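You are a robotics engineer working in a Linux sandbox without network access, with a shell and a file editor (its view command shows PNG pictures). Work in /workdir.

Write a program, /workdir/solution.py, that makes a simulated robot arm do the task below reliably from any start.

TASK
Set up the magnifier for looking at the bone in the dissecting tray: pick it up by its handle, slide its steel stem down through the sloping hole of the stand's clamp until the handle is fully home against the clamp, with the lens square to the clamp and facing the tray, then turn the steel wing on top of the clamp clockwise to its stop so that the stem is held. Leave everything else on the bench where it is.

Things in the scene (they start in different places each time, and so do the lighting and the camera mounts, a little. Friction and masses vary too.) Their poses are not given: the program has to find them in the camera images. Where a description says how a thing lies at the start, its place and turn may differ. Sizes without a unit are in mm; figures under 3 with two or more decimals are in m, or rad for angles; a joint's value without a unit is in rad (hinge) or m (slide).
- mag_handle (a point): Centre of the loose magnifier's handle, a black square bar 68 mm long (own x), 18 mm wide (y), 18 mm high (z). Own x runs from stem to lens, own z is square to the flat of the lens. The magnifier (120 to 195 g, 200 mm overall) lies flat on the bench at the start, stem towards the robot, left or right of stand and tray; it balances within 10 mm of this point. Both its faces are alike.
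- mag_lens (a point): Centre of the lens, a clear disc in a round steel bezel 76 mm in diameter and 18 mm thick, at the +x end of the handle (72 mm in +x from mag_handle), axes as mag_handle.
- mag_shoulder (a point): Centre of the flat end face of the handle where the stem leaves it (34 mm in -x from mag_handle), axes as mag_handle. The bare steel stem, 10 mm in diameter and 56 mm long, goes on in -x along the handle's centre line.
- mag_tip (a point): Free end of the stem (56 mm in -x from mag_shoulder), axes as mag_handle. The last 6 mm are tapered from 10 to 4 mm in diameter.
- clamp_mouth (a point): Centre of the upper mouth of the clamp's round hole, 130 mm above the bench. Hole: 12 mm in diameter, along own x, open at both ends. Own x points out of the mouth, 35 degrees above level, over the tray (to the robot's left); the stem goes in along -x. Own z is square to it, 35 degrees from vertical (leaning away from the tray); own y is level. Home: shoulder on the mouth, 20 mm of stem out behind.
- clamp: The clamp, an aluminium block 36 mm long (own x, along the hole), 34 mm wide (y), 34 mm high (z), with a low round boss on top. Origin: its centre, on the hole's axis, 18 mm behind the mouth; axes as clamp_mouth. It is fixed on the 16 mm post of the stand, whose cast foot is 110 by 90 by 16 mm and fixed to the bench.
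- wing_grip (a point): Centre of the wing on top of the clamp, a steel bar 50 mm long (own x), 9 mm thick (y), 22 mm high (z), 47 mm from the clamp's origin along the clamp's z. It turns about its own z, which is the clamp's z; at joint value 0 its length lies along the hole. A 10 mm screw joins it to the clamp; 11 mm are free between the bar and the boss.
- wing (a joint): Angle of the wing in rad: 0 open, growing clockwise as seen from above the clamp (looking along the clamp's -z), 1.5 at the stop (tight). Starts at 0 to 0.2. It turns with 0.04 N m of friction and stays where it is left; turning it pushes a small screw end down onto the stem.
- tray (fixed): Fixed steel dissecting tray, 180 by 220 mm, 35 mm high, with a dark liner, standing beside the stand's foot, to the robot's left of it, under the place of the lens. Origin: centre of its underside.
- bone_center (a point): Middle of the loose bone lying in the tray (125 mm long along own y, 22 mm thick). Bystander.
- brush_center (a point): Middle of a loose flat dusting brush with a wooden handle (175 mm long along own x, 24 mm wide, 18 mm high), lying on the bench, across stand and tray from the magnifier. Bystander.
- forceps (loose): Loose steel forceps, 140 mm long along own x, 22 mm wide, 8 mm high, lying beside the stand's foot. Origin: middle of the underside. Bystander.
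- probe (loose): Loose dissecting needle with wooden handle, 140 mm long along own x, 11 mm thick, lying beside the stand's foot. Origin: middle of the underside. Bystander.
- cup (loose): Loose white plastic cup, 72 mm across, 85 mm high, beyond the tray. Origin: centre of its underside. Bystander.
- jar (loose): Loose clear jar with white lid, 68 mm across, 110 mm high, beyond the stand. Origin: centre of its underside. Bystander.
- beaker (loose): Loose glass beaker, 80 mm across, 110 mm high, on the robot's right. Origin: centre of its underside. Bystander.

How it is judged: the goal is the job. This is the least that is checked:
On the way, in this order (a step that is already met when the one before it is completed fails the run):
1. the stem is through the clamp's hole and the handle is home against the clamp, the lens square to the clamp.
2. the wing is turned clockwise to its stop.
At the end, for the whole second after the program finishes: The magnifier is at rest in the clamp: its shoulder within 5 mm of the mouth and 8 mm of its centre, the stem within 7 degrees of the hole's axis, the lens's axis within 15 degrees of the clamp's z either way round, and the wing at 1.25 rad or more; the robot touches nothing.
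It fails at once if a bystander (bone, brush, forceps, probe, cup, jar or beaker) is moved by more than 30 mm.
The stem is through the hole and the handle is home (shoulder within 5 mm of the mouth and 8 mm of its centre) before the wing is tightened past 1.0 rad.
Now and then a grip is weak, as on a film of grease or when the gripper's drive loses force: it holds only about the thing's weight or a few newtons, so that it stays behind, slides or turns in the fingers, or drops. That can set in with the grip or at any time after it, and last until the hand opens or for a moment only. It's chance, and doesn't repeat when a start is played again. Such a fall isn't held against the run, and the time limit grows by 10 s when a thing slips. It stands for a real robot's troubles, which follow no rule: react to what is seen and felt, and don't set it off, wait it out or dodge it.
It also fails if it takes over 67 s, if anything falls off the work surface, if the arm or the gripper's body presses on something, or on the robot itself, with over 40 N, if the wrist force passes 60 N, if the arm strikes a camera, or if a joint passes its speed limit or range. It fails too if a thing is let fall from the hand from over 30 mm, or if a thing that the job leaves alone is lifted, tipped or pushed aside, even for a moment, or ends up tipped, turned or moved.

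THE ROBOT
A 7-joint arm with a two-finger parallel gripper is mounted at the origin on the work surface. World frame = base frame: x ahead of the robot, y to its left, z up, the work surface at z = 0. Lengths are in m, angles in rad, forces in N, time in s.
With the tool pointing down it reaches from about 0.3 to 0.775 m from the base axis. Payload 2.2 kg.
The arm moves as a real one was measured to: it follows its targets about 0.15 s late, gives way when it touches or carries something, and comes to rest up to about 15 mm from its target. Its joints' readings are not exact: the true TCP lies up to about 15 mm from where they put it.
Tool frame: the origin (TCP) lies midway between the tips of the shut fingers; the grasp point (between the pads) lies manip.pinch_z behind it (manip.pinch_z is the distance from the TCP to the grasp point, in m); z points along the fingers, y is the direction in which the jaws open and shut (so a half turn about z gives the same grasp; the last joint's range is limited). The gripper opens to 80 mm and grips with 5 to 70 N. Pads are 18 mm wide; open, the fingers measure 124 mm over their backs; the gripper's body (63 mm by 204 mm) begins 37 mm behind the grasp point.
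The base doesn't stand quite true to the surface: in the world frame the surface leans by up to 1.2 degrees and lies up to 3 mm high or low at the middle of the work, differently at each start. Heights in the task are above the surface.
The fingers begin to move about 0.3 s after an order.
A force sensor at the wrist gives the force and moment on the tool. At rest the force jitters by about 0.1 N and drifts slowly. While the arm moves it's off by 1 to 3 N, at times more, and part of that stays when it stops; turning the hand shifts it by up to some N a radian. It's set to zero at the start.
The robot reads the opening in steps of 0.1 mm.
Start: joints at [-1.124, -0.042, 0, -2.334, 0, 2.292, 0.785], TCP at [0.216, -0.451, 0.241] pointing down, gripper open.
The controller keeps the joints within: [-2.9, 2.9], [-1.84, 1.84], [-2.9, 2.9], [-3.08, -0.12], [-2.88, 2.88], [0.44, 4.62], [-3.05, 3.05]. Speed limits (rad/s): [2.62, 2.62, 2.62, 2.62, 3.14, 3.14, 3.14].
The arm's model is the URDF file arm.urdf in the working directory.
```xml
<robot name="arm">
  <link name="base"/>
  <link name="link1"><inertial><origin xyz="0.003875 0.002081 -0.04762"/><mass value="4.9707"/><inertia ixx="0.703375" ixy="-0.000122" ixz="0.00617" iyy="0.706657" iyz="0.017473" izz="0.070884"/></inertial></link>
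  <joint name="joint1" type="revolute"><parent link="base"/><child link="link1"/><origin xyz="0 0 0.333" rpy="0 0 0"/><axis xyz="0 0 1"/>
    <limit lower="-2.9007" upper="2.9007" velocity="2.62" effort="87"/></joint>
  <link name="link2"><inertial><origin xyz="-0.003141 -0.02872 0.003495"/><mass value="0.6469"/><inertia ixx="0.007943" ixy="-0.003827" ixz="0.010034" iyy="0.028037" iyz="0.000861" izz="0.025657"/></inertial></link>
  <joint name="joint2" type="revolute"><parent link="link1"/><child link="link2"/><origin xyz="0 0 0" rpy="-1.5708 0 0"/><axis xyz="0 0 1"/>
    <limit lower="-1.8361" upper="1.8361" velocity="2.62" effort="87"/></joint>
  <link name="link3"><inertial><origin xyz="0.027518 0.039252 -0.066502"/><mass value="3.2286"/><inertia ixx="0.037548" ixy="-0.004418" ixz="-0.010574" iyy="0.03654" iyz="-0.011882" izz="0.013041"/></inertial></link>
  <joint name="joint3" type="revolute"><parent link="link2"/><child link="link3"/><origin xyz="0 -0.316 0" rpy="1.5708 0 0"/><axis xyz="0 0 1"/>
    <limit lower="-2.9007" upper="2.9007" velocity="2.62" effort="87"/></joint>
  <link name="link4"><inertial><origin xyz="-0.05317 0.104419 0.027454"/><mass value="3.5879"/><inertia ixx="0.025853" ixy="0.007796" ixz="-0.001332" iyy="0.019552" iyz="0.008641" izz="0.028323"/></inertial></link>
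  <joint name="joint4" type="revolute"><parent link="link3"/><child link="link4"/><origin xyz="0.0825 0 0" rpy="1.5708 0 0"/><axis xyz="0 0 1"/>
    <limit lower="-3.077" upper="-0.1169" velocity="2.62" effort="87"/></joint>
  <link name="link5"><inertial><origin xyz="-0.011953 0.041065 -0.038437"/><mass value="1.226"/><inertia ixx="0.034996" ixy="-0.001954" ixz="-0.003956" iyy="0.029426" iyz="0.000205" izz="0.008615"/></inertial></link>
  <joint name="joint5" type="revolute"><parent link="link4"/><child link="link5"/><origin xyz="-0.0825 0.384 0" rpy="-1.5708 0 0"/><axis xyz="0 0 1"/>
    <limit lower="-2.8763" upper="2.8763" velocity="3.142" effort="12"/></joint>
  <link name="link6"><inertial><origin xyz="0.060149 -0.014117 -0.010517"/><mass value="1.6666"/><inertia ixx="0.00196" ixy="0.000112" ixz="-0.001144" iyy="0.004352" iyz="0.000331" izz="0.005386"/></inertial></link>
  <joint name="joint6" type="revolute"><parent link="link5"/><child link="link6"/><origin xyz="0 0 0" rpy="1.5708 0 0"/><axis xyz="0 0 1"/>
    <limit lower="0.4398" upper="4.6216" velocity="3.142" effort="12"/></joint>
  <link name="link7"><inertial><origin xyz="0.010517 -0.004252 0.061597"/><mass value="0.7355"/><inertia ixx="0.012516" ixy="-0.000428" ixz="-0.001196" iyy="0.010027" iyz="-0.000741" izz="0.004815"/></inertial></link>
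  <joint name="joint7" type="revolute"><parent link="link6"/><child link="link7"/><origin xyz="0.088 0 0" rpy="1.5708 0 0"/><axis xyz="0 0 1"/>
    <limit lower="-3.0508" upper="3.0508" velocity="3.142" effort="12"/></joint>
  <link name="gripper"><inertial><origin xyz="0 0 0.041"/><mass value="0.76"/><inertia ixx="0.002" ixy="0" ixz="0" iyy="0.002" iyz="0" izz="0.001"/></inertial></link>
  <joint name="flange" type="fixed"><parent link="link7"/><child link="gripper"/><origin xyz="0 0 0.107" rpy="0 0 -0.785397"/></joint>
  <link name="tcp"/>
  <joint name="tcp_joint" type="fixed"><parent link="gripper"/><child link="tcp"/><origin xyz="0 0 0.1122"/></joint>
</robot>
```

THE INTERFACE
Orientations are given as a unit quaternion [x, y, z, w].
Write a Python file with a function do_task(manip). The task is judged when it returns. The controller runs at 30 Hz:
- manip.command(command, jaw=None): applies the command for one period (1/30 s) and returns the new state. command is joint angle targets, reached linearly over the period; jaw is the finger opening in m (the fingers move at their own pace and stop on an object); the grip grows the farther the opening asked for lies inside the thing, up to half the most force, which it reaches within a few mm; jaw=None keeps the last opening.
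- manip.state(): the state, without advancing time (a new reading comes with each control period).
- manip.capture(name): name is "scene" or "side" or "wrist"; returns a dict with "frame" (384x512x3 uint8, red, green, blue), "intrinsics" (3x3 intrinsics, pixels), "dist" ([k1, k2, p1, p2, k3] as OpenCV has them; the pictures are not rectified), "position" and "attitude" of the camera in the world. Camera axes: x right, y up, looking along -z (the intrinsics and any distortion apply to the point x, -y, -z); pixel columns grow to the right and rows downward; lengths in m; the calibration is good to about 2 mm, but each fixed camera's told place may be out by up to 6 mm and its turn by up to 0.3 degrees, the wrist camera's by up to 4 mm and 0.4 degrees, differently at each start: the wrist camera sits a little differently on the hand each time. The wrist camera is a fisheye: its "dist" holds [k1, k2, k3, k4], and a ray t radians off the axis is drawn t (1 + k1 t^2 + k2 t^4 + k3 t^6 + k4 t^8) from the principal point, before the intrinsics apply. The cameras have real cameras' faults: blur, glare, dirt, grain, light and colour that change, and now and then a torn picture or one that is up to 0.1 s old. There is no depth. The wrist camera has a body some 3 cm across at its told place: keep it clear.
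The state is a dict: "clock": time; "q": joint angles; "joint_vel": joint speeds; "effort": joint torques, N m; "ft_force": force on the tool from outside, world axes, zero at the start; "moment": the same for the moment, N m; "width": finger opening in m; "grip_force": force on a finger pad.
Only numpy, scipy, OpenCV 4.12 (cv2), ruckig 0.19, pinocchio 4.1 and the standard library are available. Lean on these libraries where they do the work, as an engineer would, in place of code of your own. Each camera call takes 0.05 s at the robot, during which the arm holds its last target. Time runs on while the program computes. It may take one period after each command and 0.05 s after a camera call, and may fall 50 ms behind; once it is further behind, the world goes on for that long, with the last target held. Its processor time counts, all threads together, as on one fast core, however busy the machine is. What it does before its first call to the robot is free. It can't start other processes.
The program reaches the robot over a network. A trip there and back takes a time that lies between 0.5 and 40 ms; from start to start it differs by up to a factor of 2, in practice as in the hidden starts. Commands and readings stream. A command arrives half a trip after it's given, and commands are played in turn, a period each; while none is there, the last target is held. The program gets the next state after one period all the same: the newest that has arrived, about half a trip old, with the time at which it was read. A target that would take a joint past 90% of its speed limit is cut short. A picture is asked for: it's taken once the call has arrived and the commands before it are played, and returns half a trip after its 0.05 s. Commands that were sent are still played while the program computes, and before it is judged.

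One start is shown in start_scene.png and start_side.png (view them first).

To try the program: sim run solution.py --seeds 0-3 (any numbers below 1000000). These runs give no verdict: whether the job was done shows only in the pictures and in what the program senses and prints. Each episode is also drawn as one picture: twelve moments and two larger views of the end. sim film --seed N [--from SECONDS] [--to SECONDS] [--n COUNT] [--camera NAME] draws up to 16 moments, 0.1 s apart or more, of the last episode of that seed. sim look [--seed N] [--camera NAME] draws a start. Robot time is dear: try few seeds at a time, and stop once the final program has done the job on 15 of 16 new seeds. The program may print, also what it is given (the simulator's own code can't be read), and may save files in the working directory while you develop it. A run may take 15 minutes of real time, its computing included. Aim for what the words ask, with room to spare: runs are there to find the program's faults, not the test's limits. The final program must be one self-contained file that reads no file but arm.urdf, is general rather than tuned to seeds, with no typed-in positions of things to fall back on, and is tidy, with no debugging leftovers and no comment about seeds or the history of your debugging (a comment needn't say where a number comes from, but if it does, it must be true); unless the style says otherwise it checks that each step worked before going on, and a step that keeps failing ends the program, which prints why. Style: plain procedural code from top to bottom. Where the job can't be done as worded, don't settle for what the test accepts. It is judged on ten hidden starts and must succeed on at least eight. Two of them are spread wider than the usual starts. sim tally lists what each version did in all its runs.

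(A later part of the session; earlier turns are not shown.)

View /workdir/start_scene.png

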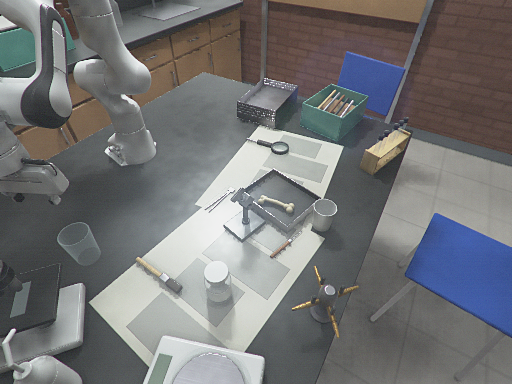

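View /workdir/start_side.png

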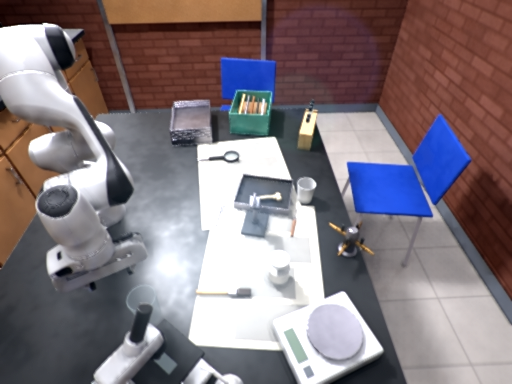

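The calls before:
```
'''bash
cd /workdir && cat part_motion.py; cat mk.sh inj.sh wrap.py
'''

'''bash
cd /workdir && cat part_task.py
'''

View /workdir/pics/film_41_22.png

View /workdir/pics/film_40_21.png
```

```text


# ---------------------------------------------------------------- the arm

class Stuck(Exception):
    """A step that can't be done or keeps failing."""


MODEL = pin.buildModelFromUrdf("arm.urdf")
DATA = MODEL.createData()
TCP, FLANGE = MODEL.getFrameId("tcp"), MODEL.getFrameId("gripper")
LOWER, UPPER = MODEL.lowerPositionLimit, MODEL.upperPositionLimit
RATE = 30
JOINT_SPEED = np.array([1.3, 1.1, 1.3, 1.3, 1.6, 1.6, 2.0])

# The arm is a soft spring-damper, in its joints and at its flange, with dry friction in the joints.
JOINT_STIFFNESS, JOINT_DAMPING = np.diag([40, 30, 50, 25, 35, 25, 10]), np.diag([4, 6, 5, 5, 3, 2, 1])
FLANGE_STIFFNESS, FLANGE_DAMPING = np.diag([750] * 3 + [15] * 3), np.diag([37] * 3 + [2] * 3)
ROTOR_INERTIA = np.array([0.25, 0.3, 0.14, 0.1, 0.1, 0.07, 0.03])
FRICTION = np.array([0.65, 1.0, 0.55, 0.8, 0.68, 0.95, 0.44])


def tool_pose(q):
    pin.framesForwardKinematics(MODEL, DATA, np.asarray(q, float))
    return DATA.oMf[TCP].homogeneous.copy()


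def jacobian(q, frame):
    return pin.computeFrameJacobian(MODEL, DATA, q, frame, pin.LOCAL)


def within_limits(q):
    """On the way to a pose the last joint may be planned past its limit. The hand's turn then falls short."""
    return np.clip(q, LOWER + 0.06, UPPER - 0.06)


def track(pose, q):
    """The joint angles nearest to q that give a pose close to q's."""
    for _ in range(3):
        slopes = jacobian(q, TCP)
        q = q + slopes.T @ np.linalg.solve(slopes @ slopes.T + 1e-6 * np.eye(6), offset(tool_pose(q), pose))
    return q


def follow(pose, q):
    """The joint angles in which a straight move from q to a pose ends."""
    start = tool_pose(q)
    for share in np.linspace(0, 1, 13)[1:]:
        q = track(nudged(start, share * offset(start, pose)), q)
    if np.abs(offset(tool_pose(q), pose)).max() > MM or np.any((q < LOWER)[:6] | (q > UPPER)[:6]):
        raise Stuck("a needed pose is out of the arm's reach")
    return q


def posture(pose, near):
    """Joint angles for a pose, clear of the limits, with the elbow up and the arm twisted least."""
    def misfit(q):
        return np.r_[offset(tool_pose(q), pose) * np.repeat([100, 30], 3), 0.2 * (q - upright)[[0, 2, 4]]]

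    upright = np.array([np.arctan2(pose[1, 3], pose[0, 3]), 0.3, 0, -2.0, 0, 2.3, 0])
    last = heading(inv(tool_pose(upright)) @ pose) + 2 * np.pi * np.arange(-1, 2)
    found = [least_squares(misfit, np.r_[upright[:6], np.clip(angle, -2.7, 2.7)], bounds=(LOWER + 0.2, UPPER - 0.2),
                           max_nfev=40).x for angle in last if abs(angle) < 3.9]
    found = [q for q in found if np.abs(misfit(q)[:6]).max() < 0.05]
    if not found:
        raise Stuck("a needed pose is out of the arm's reach")
    return min(found, key=lambda q: abs(q[2]) + abs(q[4]) + 0.05 * abs(q[6] - near[6]))


def start_arm(manip):
    state = manip.state()
    q = np.array(state["q"], float)
    return SimpleNamespace(manip=manip, state=state, q=q, recent=[q] * 7, jaw=0.08, sliding=np.zeros(7), trim=np.zeros(7))


def step(arm, next_q, free=True):
    """One period on the way to next_q. The target leads by what damping, inertia and friction will take.

    In free space a slow integral removes the rest of the error. In contact it is held, so that the arm stays soft.
    """
    arm.q, next_q = next_q, within_limits(next_q)
    if np.abs(next_q - arm.recent[-1]).max() * RATE > 2.5:
        raise Stuck("the arm can't follow the path")
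    arm.recent = arm.recent[1:] + [next_q]
    last_q, q = arm.recent[-3:-1]
    speed = (next_q - last_q) * RATE / 2
    acceleration = np.clip((next_q - 2 * q + last_q) * RATE ** 2, -6, 6)
    arm.sliding += (np.sign(speed) - arm.sliding) * np.minimum(1, np.abs(speed) / 0.015)
    slopes = jacobian(q, FLANGE)
    stiffness = JOINT_STIFFNESS + slopes.T @ FLANGE_STIFFNESS @ slopes
    damping = JOINT_DAMPING + slopes.T @ FLANGE_DAMPING @ slopes
    inertia = pin.rnea(MODEL, DATA, q, speed, acceleration) - pin.computeGeneralizedGravity(MODEL, DATA, q)
    if free:
        lag = 0.8 * arm.recent[1] + 0.2 * arm.recent[0] - arm.state["q"]
        gain = 2 / (1 + (np.abs(np.diff(arm.recent, axis=0)).max() * RATE / 0.3) ** 2)
        arm.trim = np.clip(arm.trim + gain / RATE * stiffness @ lag, -3, 3)
    torque = damping @ speed + inertia + ROTOR_INERTIA * acceleration + FRICTION * arm.sliding + arm.trim
    arm.state = arm.manip.command(np.clip(q + np.linalg.solve(stiffness, torque), LOWER + 0.01, UPPER - 0.01), arm.jaw)


def wait(arm, seconds, free=True):
    for _ in range(round(seconds * RATE)):
        step(arm, arm.q, free)


def progress(speed, acceleration):
    """A jerk-limited run from 0 to 1, sampled at the controller's rate."""
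    request = ruckig.InputParameter(1)
    request.current_position, request.target_position = [0.0], [1.0]
    request.max_velocity, request.max_acceleration, request.max_jerk = [speed], [acceleration], [8 * acceleration]
    run = ruckig.Trajectory(1)
    ruckig.Ruckig(1).calculate(request, run)
    count = int(np.ceil(run.duration * RATE))
    return [run.at_time(run.duration * (k + 1) / count)[0][0] for k in range(count)]


def swing(arm, pose, onward=None):
    """Move to a pose in joint space, in a posture that also suits an onward pose.

    The fingertips keep to the straight line on a short way, and don't dip below it on a long one.
    """
    goal = follow(pose, posture(pose if onward is None else onward, arm.q))
    start, change = within_limits(arm.q), within_limits(goal) - within_limits(arm.q)
    speed = 1 / max(np.abs(change / JOINT_SPEED).max(), 1e-3)
    origin = tool_pose(start)[:3, 3]
    way = pose[:3, 3] - origin
    for share in progress(speed, 2.2 * speed):
        q = start + share * change
        stray = origin + share * way - tool_pose(q)[:3, 3]
        correction = shift(*stray) if np.linalg.norm(way) < 0.15 else shift(z=max(stray[2], 0))
        step(arm, track(correction @ tool_pose(q), q))
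    arm.q = goal


def glide(arm, pose, speed, spin=1.0, until=None, free=True, give=None):
    """Move the tool straight to a pose. Stops early, and returns True, if until() comes true.

    give is a set of world directions (columns) in which the path gives way to the force on the tool.
    """
    start = tool_pose(arm.q)
    delta = offset(start, pose)
    rate = 1 / max(np.linalg.norm(delta[:3]) / speed, np.linalg.norm(delta[3:]) / spin,
                   *np.abs(follow(pose, arm.q) - arm.q) / JOINT_SPEED, 1e-2)
    given, force = np.zeros(3), 0.0
    for share in progress(rate, (3.5 if speed > 0.1 else 6) * rate):
        if give is not None:
            force += 0.2 * (give.T @ felt(arm) - force)
            given += give @ (force - np.clip(force, -0.7, 0.7)) * 2 * MM / RATE
        step(arm, track(shift(*given) @ nudged(start, share * delta), arm.q), free)
        if until and until():
            return True
    return False


def tare(arm):
    """Take the force and moment now, with the tool touching nothing new, for zero."""
    arm.rest_force, arm.rest_moment = np.array(arm.state["ft_force"]), np.array(arm.state["moment"])


def felt(arm):
    return arm.state["ft_force"] - arm.rest_force


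def hand(arm):
    """The tool's pose as the joints read it."""
    return tool_pose(arm.state["q"])


def relax(arm):
    """Take the place where the arm is for its target, which lets go of any pressure."""
    glide(arm, hand(arm), 0.05, free=False)


def set_jaw(arm, opening, free=True):
    """Order an opening and wait until the fingers have come to rest."""
    arm.jaw = opening
    wait(arm, 0.45, free)
    for _ in range(45):
        before = arm.state["width"]
        wait(arm, 0.07, free)
        if abs(arm.state["width"] - before) < 0.4 * MM:
            break


def look(arm, free=True):
    """A wrist picture, taken once the arm is still."""
    wait(arm, 0.3, free)
    for _ in range(15):
        if np.abs(arm.state["joint_vel"]).max() < 0.015:
            break
        step(arm, arm.q, False)
    shots = [arm.manip.capture("wrist") for _ in range(2)]
    arm.state = arm.manip.state()
    view = make_view(shots, True, placed(hand(arm), hand_parts(arm.state["width"])))
    view["hand"] = hand(arm)
    return view


def fixed_views(arm):
    return [make_view([arm.manip.capture(name) for _ in range(2)], False) for name in ("scene", "side")]
#!/bin/bash
# builds solution.py and the logging variant dev.py
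cat part_vision.py part_motion.py part_task.py | grep -v '^ *note(\|#DEV$' > solution.py
cat part_vision.py part_motion.py part_task.py wrap.py > dev.py
#!/bin/bash
# inj.sh name seed faults
(cat dev.py; echo "FAULTS = $3") > inj_$1.py; sim run inj_$1.py --seeds $2 | grep -v ' held ' > out_$1.txt


import pickle, time, sys, traceback
np.set_printoptions(precision=2, suppress=True, linewidth=170)
_do = do_task
FAULTS = []
_LOG = dict(cmd=[], caps=[], fits=[], text=[])
class _M:
    def __init__(s, m): s.m = m; s.pinch_z = m.pinch_z; s.t = 0
    def state(s): return s.m.state()
    def command(s, c, jaw=None):
        for f in FAULTS:   # dict(look=n, delay=s, jaw=m, dur=s)
            if sum(x[0] == 'wrist' for x in _LOG['caps']) >= 2 * f['look'] and 't0' not in f and jaw == 0: f['t0'] = s.t + f['delay']
            if 't0' in f and s.t > f['t0'] and not f.get('over'):
                if jaw != 0 or s.t > f['t0'] + f['dur']: f['over'] = True
                else:
                    jaw = f['jaw']
                    if not f.get('said'): f['said'] = True; print('INJECT', f)
        r = s.m.command(c, jaw); s.t = r['clock']
        _LOG['cmd'].append((np.array(c), jaw, r, sys._getframe(1).f_locals.get('next_q'))); return r
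    def capture(s, n):
        r = s.m.capture(n); _LOG['caps'].append((n, r, s.m.state())); return r
_fit = fit_pose
def fit_pose(view, guess, parts, *a, **k):
    r = _fit(view, guess, parts, *a, **k)
    _LOG['fits'].append(dict(cap=len(_LOG['caps']) - 1, guess=guess, parts=parts, pose=r, blockers=list(view['blockers']), campose=view['pose'], t=_m.t))
    return r
_print = print
def print(*a):
    _print(f'[{_m.t:5.1f}]', *a); _LOG['text'].append((_m.t, ' '.join(map(str, a))))
def note(*a): print(*[round(float(x),3) if isinstance(x,(float,np.floating)) else x for x in a])
def do_task(manip):
    global _m
    _m = _M(manip)
    try: _do(_m)
    finally:
        k = _LOG['caps'][0][1]['position']
        name = f'd/run_{int(time.time())%100000}_{int(abs(k[0])*1e6)%10000:04d}.pkl'
        pickle.dump(_LOG, open(name, 'wb')); _print('log', name)
```

```text


# ---------------------------------------------------------------- picking up the magnifier

# The tool in the magnifier's frame. The wrist camera is on the stem's side, so that it sees tip and hole together,
# and the hand leans towards the lens, which keeps its body clear of the wing.
GRASP = shift(4 * MM, 0, -6 * MM) @ turn("y", 15 * DEG) @ POINT_DOWN
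HANDLE_WIDTH, WING_THICKNESS, STEM_LENGTH = 18 * MM, 9 * MM, 56 * MM
AJAR = 50 * MM
FIRM_GRIP = 15
HOVER_HEIGHT, CARRY_HEIGHT = 0.135, 0.24


def moved(pose, vector):
    return shift(*vector) @ pose


def above(pose, height):
    return shift(z=height) @ pose


def rise(arm, speed):
    """Straight up to where the hand and what it carries clear everything on the bench."""
    if hand(arm)[2, 3] < CARRY_HEIGHT - 0.02:
        glide(arm, above(hand(arm), CARRY_HEIGHT - hand(arm)[2, 3]), speed)


def gripping(arm, thickness):
    return abs(arm.state["width"] - thickness) < 1.5 * MM


def close_on(arm, thickness):
    """Grip, and grip anew if the fingers' drive is weak. Tells whether the fingers hold a thing of that thickness."""
    for _ in range(3):
        set_jaw(arm, 0.0, free=False)
        wait(arm, 0.1, free=False)
        if not gripping(arm, thickness) or arm.state["grip_force"] > FIRM_GRIP:
            break
        print("The grip is weak; gripping anew.")
        set_jaw(arm, thickness + 10 * MM, free=False)
    return gripping(arm, thickness)


def search_bench(arm, lying, mouth):
    """Rough pose of a magnifier lost on its way to the stand, from high above that way and from the fixed cameras."""
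    arm.jaw = 0.08
    rise(arm, 0.3)
    for share in (0.5, 0.9, 0.1):
        x, y, _ = lying[:3, 3] + share * (carry(mouth, np.array([0.1, 0, 0])) - lying[:3, 3])
        swing(arm, shift(min(x, 0.55), y, 0.36) @ turn("z", heading(hand(arm)) + np.pi) @ POINT_DOWN)
        found, score = spot_magnifier([look(arm)] + fixed_views(arm))
        note("search", found[:3, 3], heading(found), score)
        if score > 0.25:
            return found
    raise Stuck("the magnifier can't be found")


def sight_magnifier(arm, lying, mouth, fallen):
    """Hover over the magnifier's rough pose and measure its pose from there. None if it isn't there."""
    x, y, _ = carry(inv(lying), carry(mouth, np.array([-0.03, 0, 0.02])))
    if -0.1 < x < 0.1 and abs(y) < 0.125:
        raise Stuck("the magnifier lies too close to the stand for the hand")
    arm.jaw = 0.08
    if np.abs(offset(hand(arm), lying @ GRASP)[[0, 1, 5]] / [0.1, 0.1, 0.3]).max() > 1:
        rise(arm, 0.3)
        swing(arm, above(lying @ GRASP, CARRY_HEIGHT), lying @ GRASP)
    glide(arm, above(lying @ GRASP, HOVER_HEIGHT), 0.3)
    view = look(arm)
    seen = fit_pose(view, lying, MAGNIFIER, [13, 13, 7], [1.2, 1.2, 4])
    note("lying", offset(lying, seen) * 1e3, support(view, seen, MAGNIFIER))
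    if fallen:
        propped = fit_pose(view, above(seen, 8 * MM), MAGNIFIER, [10, 10, 12], [8, 8, 5])
        note("propped", offset(lying, propped) * 1e3, support(view, propped, MAGNIFIER))
        if support(view, propped, MAGNIFIER) > support(view, seen, MAGNIFIER) + 0.1:
            seen = propped
    return seen if support(view, seen, MAGNIFIER) > 0.2 else None


def lower_onto(arm, lying):
    """Bring the fingers round the handle, feeling for the bench. Returns the tool's pose."""
    grasp = lying @ GRASP
    arm.jaw = AJAR
    glide(arm, above(grasp, 14 * MM), 0.2)
    wait(arm, 0.25)
    tare(arm)
    if glide(arm, above(grasp, -25 * MM), 0.03, until=lambda: felt(arm)[2] > 3, free=False):
        note("touch", offset(grasp, hand(arm)) * 1e3)
        grasp = above(grasp, hand(arm)[2, 3] - grasp[2, 3] + 1.5 * MM)
    glide(arm, grasp, 0.05, free=False)
    return grasp


def held_pose(arm, view, held, tip_in_view=True):
    """The magnifier's pose in the tool frame, given where it was. None if it has slipped too far to work with.

    As long as it hasn't slipped, all views of it count together, which tells its outline from passing glints.
    """
    if not gripping(arm, HANDLE_WIDTH):
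        return None
    parts = HANDLE + STEM
    view = in_frame(view, view["hand"])
    if tip_in_view:
        held = fit_pose(view, held, parts, [7, 2.5, 3.5], [0.3, 2.5, 0.8], arm.held_views)
        arm.held_views.append(view)
    slipped = fit_pose(view, held, parts, [10, 0.5, 3], [0.3, 9 if tip_in_view else 3, 0.5])
    note("held", offset(inv(GRASP), held) * 1e3, round(support(view, held, parts), 2), offset(inv(GRASP), slipped) * 1e3, round(support(view, slipped, parts), 2), arm.state["grip_force"])
    if support(view, slipped, parts) > support(view, held, parts) + 0.1:
        held, arm.held_views = slipped, [view]
    x, _, z, _, pitch, _ = offset(inv(GRASP), held)
    usable = abs(x) < 18 * MM and abs(z) < 12 * MM and abs(pitch) < 12 * DEG
    return held if usable and support(view, held, parts) > 0.12 else None


def put_back(arm, grasp):
    """Lay the magnifier down where it was picked up. Coming in on a slope lays a drooping lens out flat."""
    if gripping(arm, HANDLE_WIDTH):
        lensward = (grasp @ inv(GRASP))[:3, 0]
        if np.linalg.norm(offset(hand(arm), grasp)[:3]) > 0.1:
            rise(arm, 0.2)
            swing(arm, above(grasp, CARRY_HEIGHT), grasp)
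            glide(arm, moved(above(grasp, 0.12), 0.04 * lensward), 0.25)
        tare(arm)
        glide(arm, grasp, 0.09, until=lambda: felt(arm)[2] > 15, free=False)
        wait(arm, 0.2, free=False)
    set_jaw(arm, AJAR, free=False)


def pick_up(arm, lying):
    """Grip the handle and lift. Returns the tool's pose at the grasp and the held pose, which is None on failure."""
    grasp = lower_onto(arm, lying)
    if not close_on(arm, HANDLE_WIDTH):
        return grasp, None
    held = inv(hand(arm)) @ lying
    held[:3, :3] = inv(GRASP)[:3, :3]
    arm.held_views = []
    glide(arm, above(grasp, 70 * MM), 0.12)
    view = look(arm)
    return grasp, held_pose(arm, view, held) if arm.state["grip_force"] > FIRM_GRIP else None


# ---------------------------------------------------------------- sliding the stem home

def tool_for(mouth, held, gap, aside=0.0, up=0.0):
    """The tool pose that lines the held magnifier up with the hole, its tip a gap before the mouth."""
    return mouth @ shift(gap, aside, up) @ inv(held @ TIP)


def tip_depth(tool, mouth, held):
    return -offset(mouth, tool @ held @ TIP)[0]


def push(arm, mouth, travel, force, speed):
    """Move along the hole, giving way sideways. Tells whether the force was met before the travel ran out."""
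    return glide(arm, moved(tool_pose(arm.q), -travel * mouth[:3, 0]), speed, free=False, give=mouth[:3, 1:3],
                 until=lambda: felt(arm) @ mouth[:3, 0] > force)


def sight_stand(arm, mouth, held):
    """Carry the magnifier to the stand and measure the stand from one side, where the clamp stands out best.

    Returns the mouth's pose (None if it can't be made out) and the held pose.
    """
    rise(arm, 0.25)
    parts = CLAMP + FACE_MARKS + FOOT + OPEN_WING
    swing(arm, tool_for(mouth, held, 60 * MM, 0.1, 70 * MM), tool_for(mouth, held, -20 * MM))
    for aside in (0.1, -0.09, 0.06):
        glide(arm, tool_for(mouth, held, 60 * MM, aside, 70 * MM), 0.2)
        view = look(arm)
        held = held_pose(arm, view, held)
        if held is None:
            break
        past_hand = blocked(view, placed(view["hand"] @ held, MAGNIFIER))
        seen = fit_pose(past_hand, mouth, parts, 13, [1.5, 1.5, 3])
        note("stand", offset(mouth, seen) * 1e3, [round(support(past_hand, seen, p, parts), 2) for p in (CLAMP, FACE_MARKS, FOOT, OPEN_WING)])
        if support(past_hand, seen, CLAMP + OPEN_WING, FOOT) > 0.3:
            return seen, held
    return None, held


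def sight_hole(view, mouth, held):
    view = blocked(view, placed(view["hand"] @ held, MAGNIFIER) + placed(mouth, OPEN_WING))
    seen = fit_pose(view, mouth, FACE_MARKS + FACE_EDGES, [2.5, 3, 1.8], 0.2)
    note("hole", offset(mouth, seen) * 1e3, [round(support(view, seen, p), 2) for p in (FACE_MARKS, FACE_EDGES)])
    return seen


def enter_hole(arm, mouth, held):
    """Bring the stem far enough into the hole for the clamp to carry it.

    Returns the mouth's pose and the held pose. The latter is None, and the tip drawn back, if that failed.
    """
    glide(arm, tool_for(mouth, held, 15 * MM), 0.15)
    view = look(arm)
    held = held_pose(arm, view, held)
    if held is not None:
        mouth = sight_hole(view, mouth, held)
    for up in np.array([0, 0, 4.5, -4.5]) * MM:
        if held is None:
            break
        glide(arm, tool_for(mouth, held, 7 * MM, up=up), 0.04)
        wait(arm, 0.3)
        tare(arm)
        stopped = push(arm, mouth, 31 * MM, 7, 0.025)
        view = look(arm, free=False)
        held = held_pose(arm, blocked(view, placed(mouth, CLAMP + OPEN_WING)), held, tip_in_view=False)
        depth = 0 if held is None else tip_depth(view["hand"], mouth, held)
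        note("enter", stopped, depth * 1e3, felt(arm), None if held is None else offset(mouth, view["hand"] @ held @ TIP) * 1e3)
        if depth > 14 * MM:
            return mouth, held
        print("The tip missed the hole or the handle slipped.")
        if held is not None:
            # The tip is on the clamp's face, which settles how far along the line of sight the mouth lies.
            sight = mouth[:3, 3] - view["pose"][:3, 3]
            sight /= np.linalg.norm(sight)
            mouth = moved(mouth, np.clip(-depth / (sight @ mouth[:3, 0]), -8 * MM, 8 * MM) * sight)
        glide(arm, moved(hand(arm), (30 * MM if held is None else max(depth, 0) + 8 * MM) * mouth[:3, 0]), 0.06, free=False)
    return mouth, None


def push_home(arm, mouth):
    """Push until the shoulder stops on the clamp or the fingers come near it, and let go.

    Returns the tool's pose at the stop, or None if none was felt.
    """
    room = offset(mouth, tool_pose(arm.q))[0] - 8 * MM
    stopped = push(arm, mouth, room, 13, 0.035)
    wait(arm, 0.15, free=False)
    stop = hand(arm)
    note("push", stopped, offset(mouth, stop)[:3] * 1e3, felt(arm))
    glide(arm, moved(stop, -4 * MM * mouth[:3, 0]), 0.05, free=False)
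    set_jaw(arm, AJAR, free=False)
    return stop if stopped else None


def regrip_and_push(arm, mouth, tool):
    """Take a fresh grip on the handle in the clamp and push again. False if the magnifier isn't there."""
    for _ in range(3):
        print("The handle may not be home; pushing again.")
        glide(arm, moved(tool, 6 * MM * mouth[:3, 0]), 0.12)
        wait(arm, 0.2)
        tare(arm)
        if not close_on(arm, HANDLE_WIDTH):
            return False
        if push_home(arm, mouth) is not None:
            return True
    raise Stuck("the handle slides in the fingers instead of going home")


def seat(arm, mouth, held):
    """Slide the entered stem home and let go. False if the magnifier was lost."""
    stop = push_home(arm, mouth)
    note("depth", stop is not None and tip_depth(stop, mouth, held) * 1e3)
    if stop is not None and abs(tip_depth(stop, mouth, held) - STEM_LENGTH) < 4 * MM:
        return True
    return regrip_and_push(arm, mouth, mouth @ inv(SHOULDER) @ GRASP)


def mount_magnifier(arm, lying, mouth):
    """Get the magnifier from the bench into the clamp, starting over when it slips. Returns the mouth's pose."""
    fallen = False
    for _ in range(5):
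        seen = sight_magnifier(arm, lying, mouth, fallen)
        if seen is None:
            print("The magnifier isn't where it was expected.")
            lying, fallen = search_bench(arm, lying, mouth), True
            continue
        lying = seen
        grasp, held = pick_up(arm, lying)
        if held is None:
            print("The magnifier didn't come up properly.")
            put_back(arm, grasp)
            continue
        seen, held = sight_stand(arm, mouth, held)
        if held is not None and seen is None:
            put_back(arm, grasp)
            raise Stuck("the clamp can't be made out")
        if held is not None:
            mouth, held = enter_hole(arm, seen, held)
        if held is not None and seat(arm, mouth, held):
            return mouth
        if gripping(arm, HANDLE_WIDTH):
            print("Laying the magnifier down to take a new grip.")
            put_back(arm, grasp)
        else:
            print("The magnifier has dropped.")
            lying, fallen = search_bench(arm, lying, mouth), True
    raise Stuck("the magnifier could not be brought into the clamp")


# ---------------------------------------------------------------- tightening the wing

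DROOP = shift(x=-18 * MM) @ turn("y", 2.5 * DEG) @ shift(x=18 * MM)    # how the stem lies in the hole's play


def over_wing(arm, mouth, angle, height):
    """The tool pose with the grasp point a height over the wing's centre, when the wing is at an angle."""
    return mouth @ WING_HUB @ turn("z", np.pi - angle) @ shift(z=height - arm.manip.pinch_z) @ POINT_DOWN


def confirm_home(arm, mouth):
    """Turn the hand round for the wing and see that the handle is home. Returns the mouth's pose as seen from there."""
    home = mouth @ inv(SHOULDER) @ GRASP
    clear = moved(home, 0.1 * mouth[:3, 2])
    for _ in range(3):
        glide(arm, moved(hand(arm), 0.1 * mouth[:3, 2]), 0.2)
        swing(arm, moved(over_wing(arm, mouth, 0.1, 60 * MM), 0.06 * mouth[:3, 1]), over_wing(arm, mouth, 0.8, 0))
        view = look(arm)
        past_handle = blocked(view, placed(mouth @ inv(SHOULDER), HANDLE))
        seen = fit_pose(past_handle, mouth, CLAMP + FOOT + OPEN_WING, [9, 7, 2.5], 1)
        at_home = seen @ DROOP @ inv(SHOULDER)
        magnifier = fit_pose(view, at_home, BEZEL, [10, 2, 1.5], 1)
        note("confirm", offset(mouth, seen) * 1e3, offset(at_home, magnifier) * 1e3, support(view, magnifier, BEZEL))
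        if offset(at_home, magnifier)[0] < 3 * MM and support(view, magnifier, BEZEL) > 0.3:
            return seen
        swing(arm, clear, home)
        if not regrip_and_push(arm, mouth, home):
            raise Stuck("the magnifier is not in the clamp")
    raise Stuck("the handle won't go home")


def tighten(arm, mouth):
    """Turn the wing until its stop is felt. While the fingers lie flat on it, its angle is the hand's."""
    angle = 0.1

    def stopped_or_slipped():
        nonlocal angle
        if not gripping(arm, WING_THICKNESS):
            return True
        angle = -heading(inv(mouth) @ hand(arm))
        return (arm.state["moment"] - arm.rest_moment) @ mouth[:3, 2] > 0.45

    glide(arm, over_wing(arm, mouth, angle, 35 * MM), 0.15)
    for _ in range(4):
        glide(arm, over_wing(arm, mouth, min(angle, 1.4), 2 * MM), 0.12)
        wait(arm, 0.2)
        tare(arm)
        tight = close_on(arm, WING_THICKNESS)
        tight = tight and glide(arm, over_wing(arm, mouth, 1.8, 2 * MM), 0.1, spin=0.8, until=stopped_or_slipped,
                                free=False, give=mouth[:3, :2])
        wait(arm, 0.15, free=False)
        tight = tight and gripping(arm, WING_THICKNESS) and angle > 1.42
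        note("wing", tight, angle, arm.state["width"], felt(arm), offset(mouth @ WING_HUB, hand(arm))[:3] * 1e3)
        relax(arm)
        set_jaw(arm, AJAR, free=False)
        if tight:
            break
        print("The wing's stop wasn't felt; gripping it anew.")
    glide(arm, moved(hand(arm), 0.06 * mouth[:3, 2]), 0.15)
    wait(arm, 0.3)
    look(arm) #DEV
    if not tight:
        raise Stuck("the wing won't turn to its stop")


def do_task(manip):
    arm = start_arm(manip)
    try:
        views = fixed_views(arm)
        lying, score = spot_magnifier(views)
        mouth, stand_score = spot_stand(views)
        note("rough", lying[:3, 3], heading(lying), score, mouth[:3, 3], heading(mouth), stand_score)
        if stand_score < 0.25:
            raise Stuck("the stand can't be found")
        mouth = mount_magnifier(arm, lying, mouth)
        mouth = confirm_home(arm, mouth)
        tighten(arm, mouth)
        print("The magnifier is home and the wing is tight.")
    except Stuck as reason:
        print(f"Stopped: {reason}.")
```

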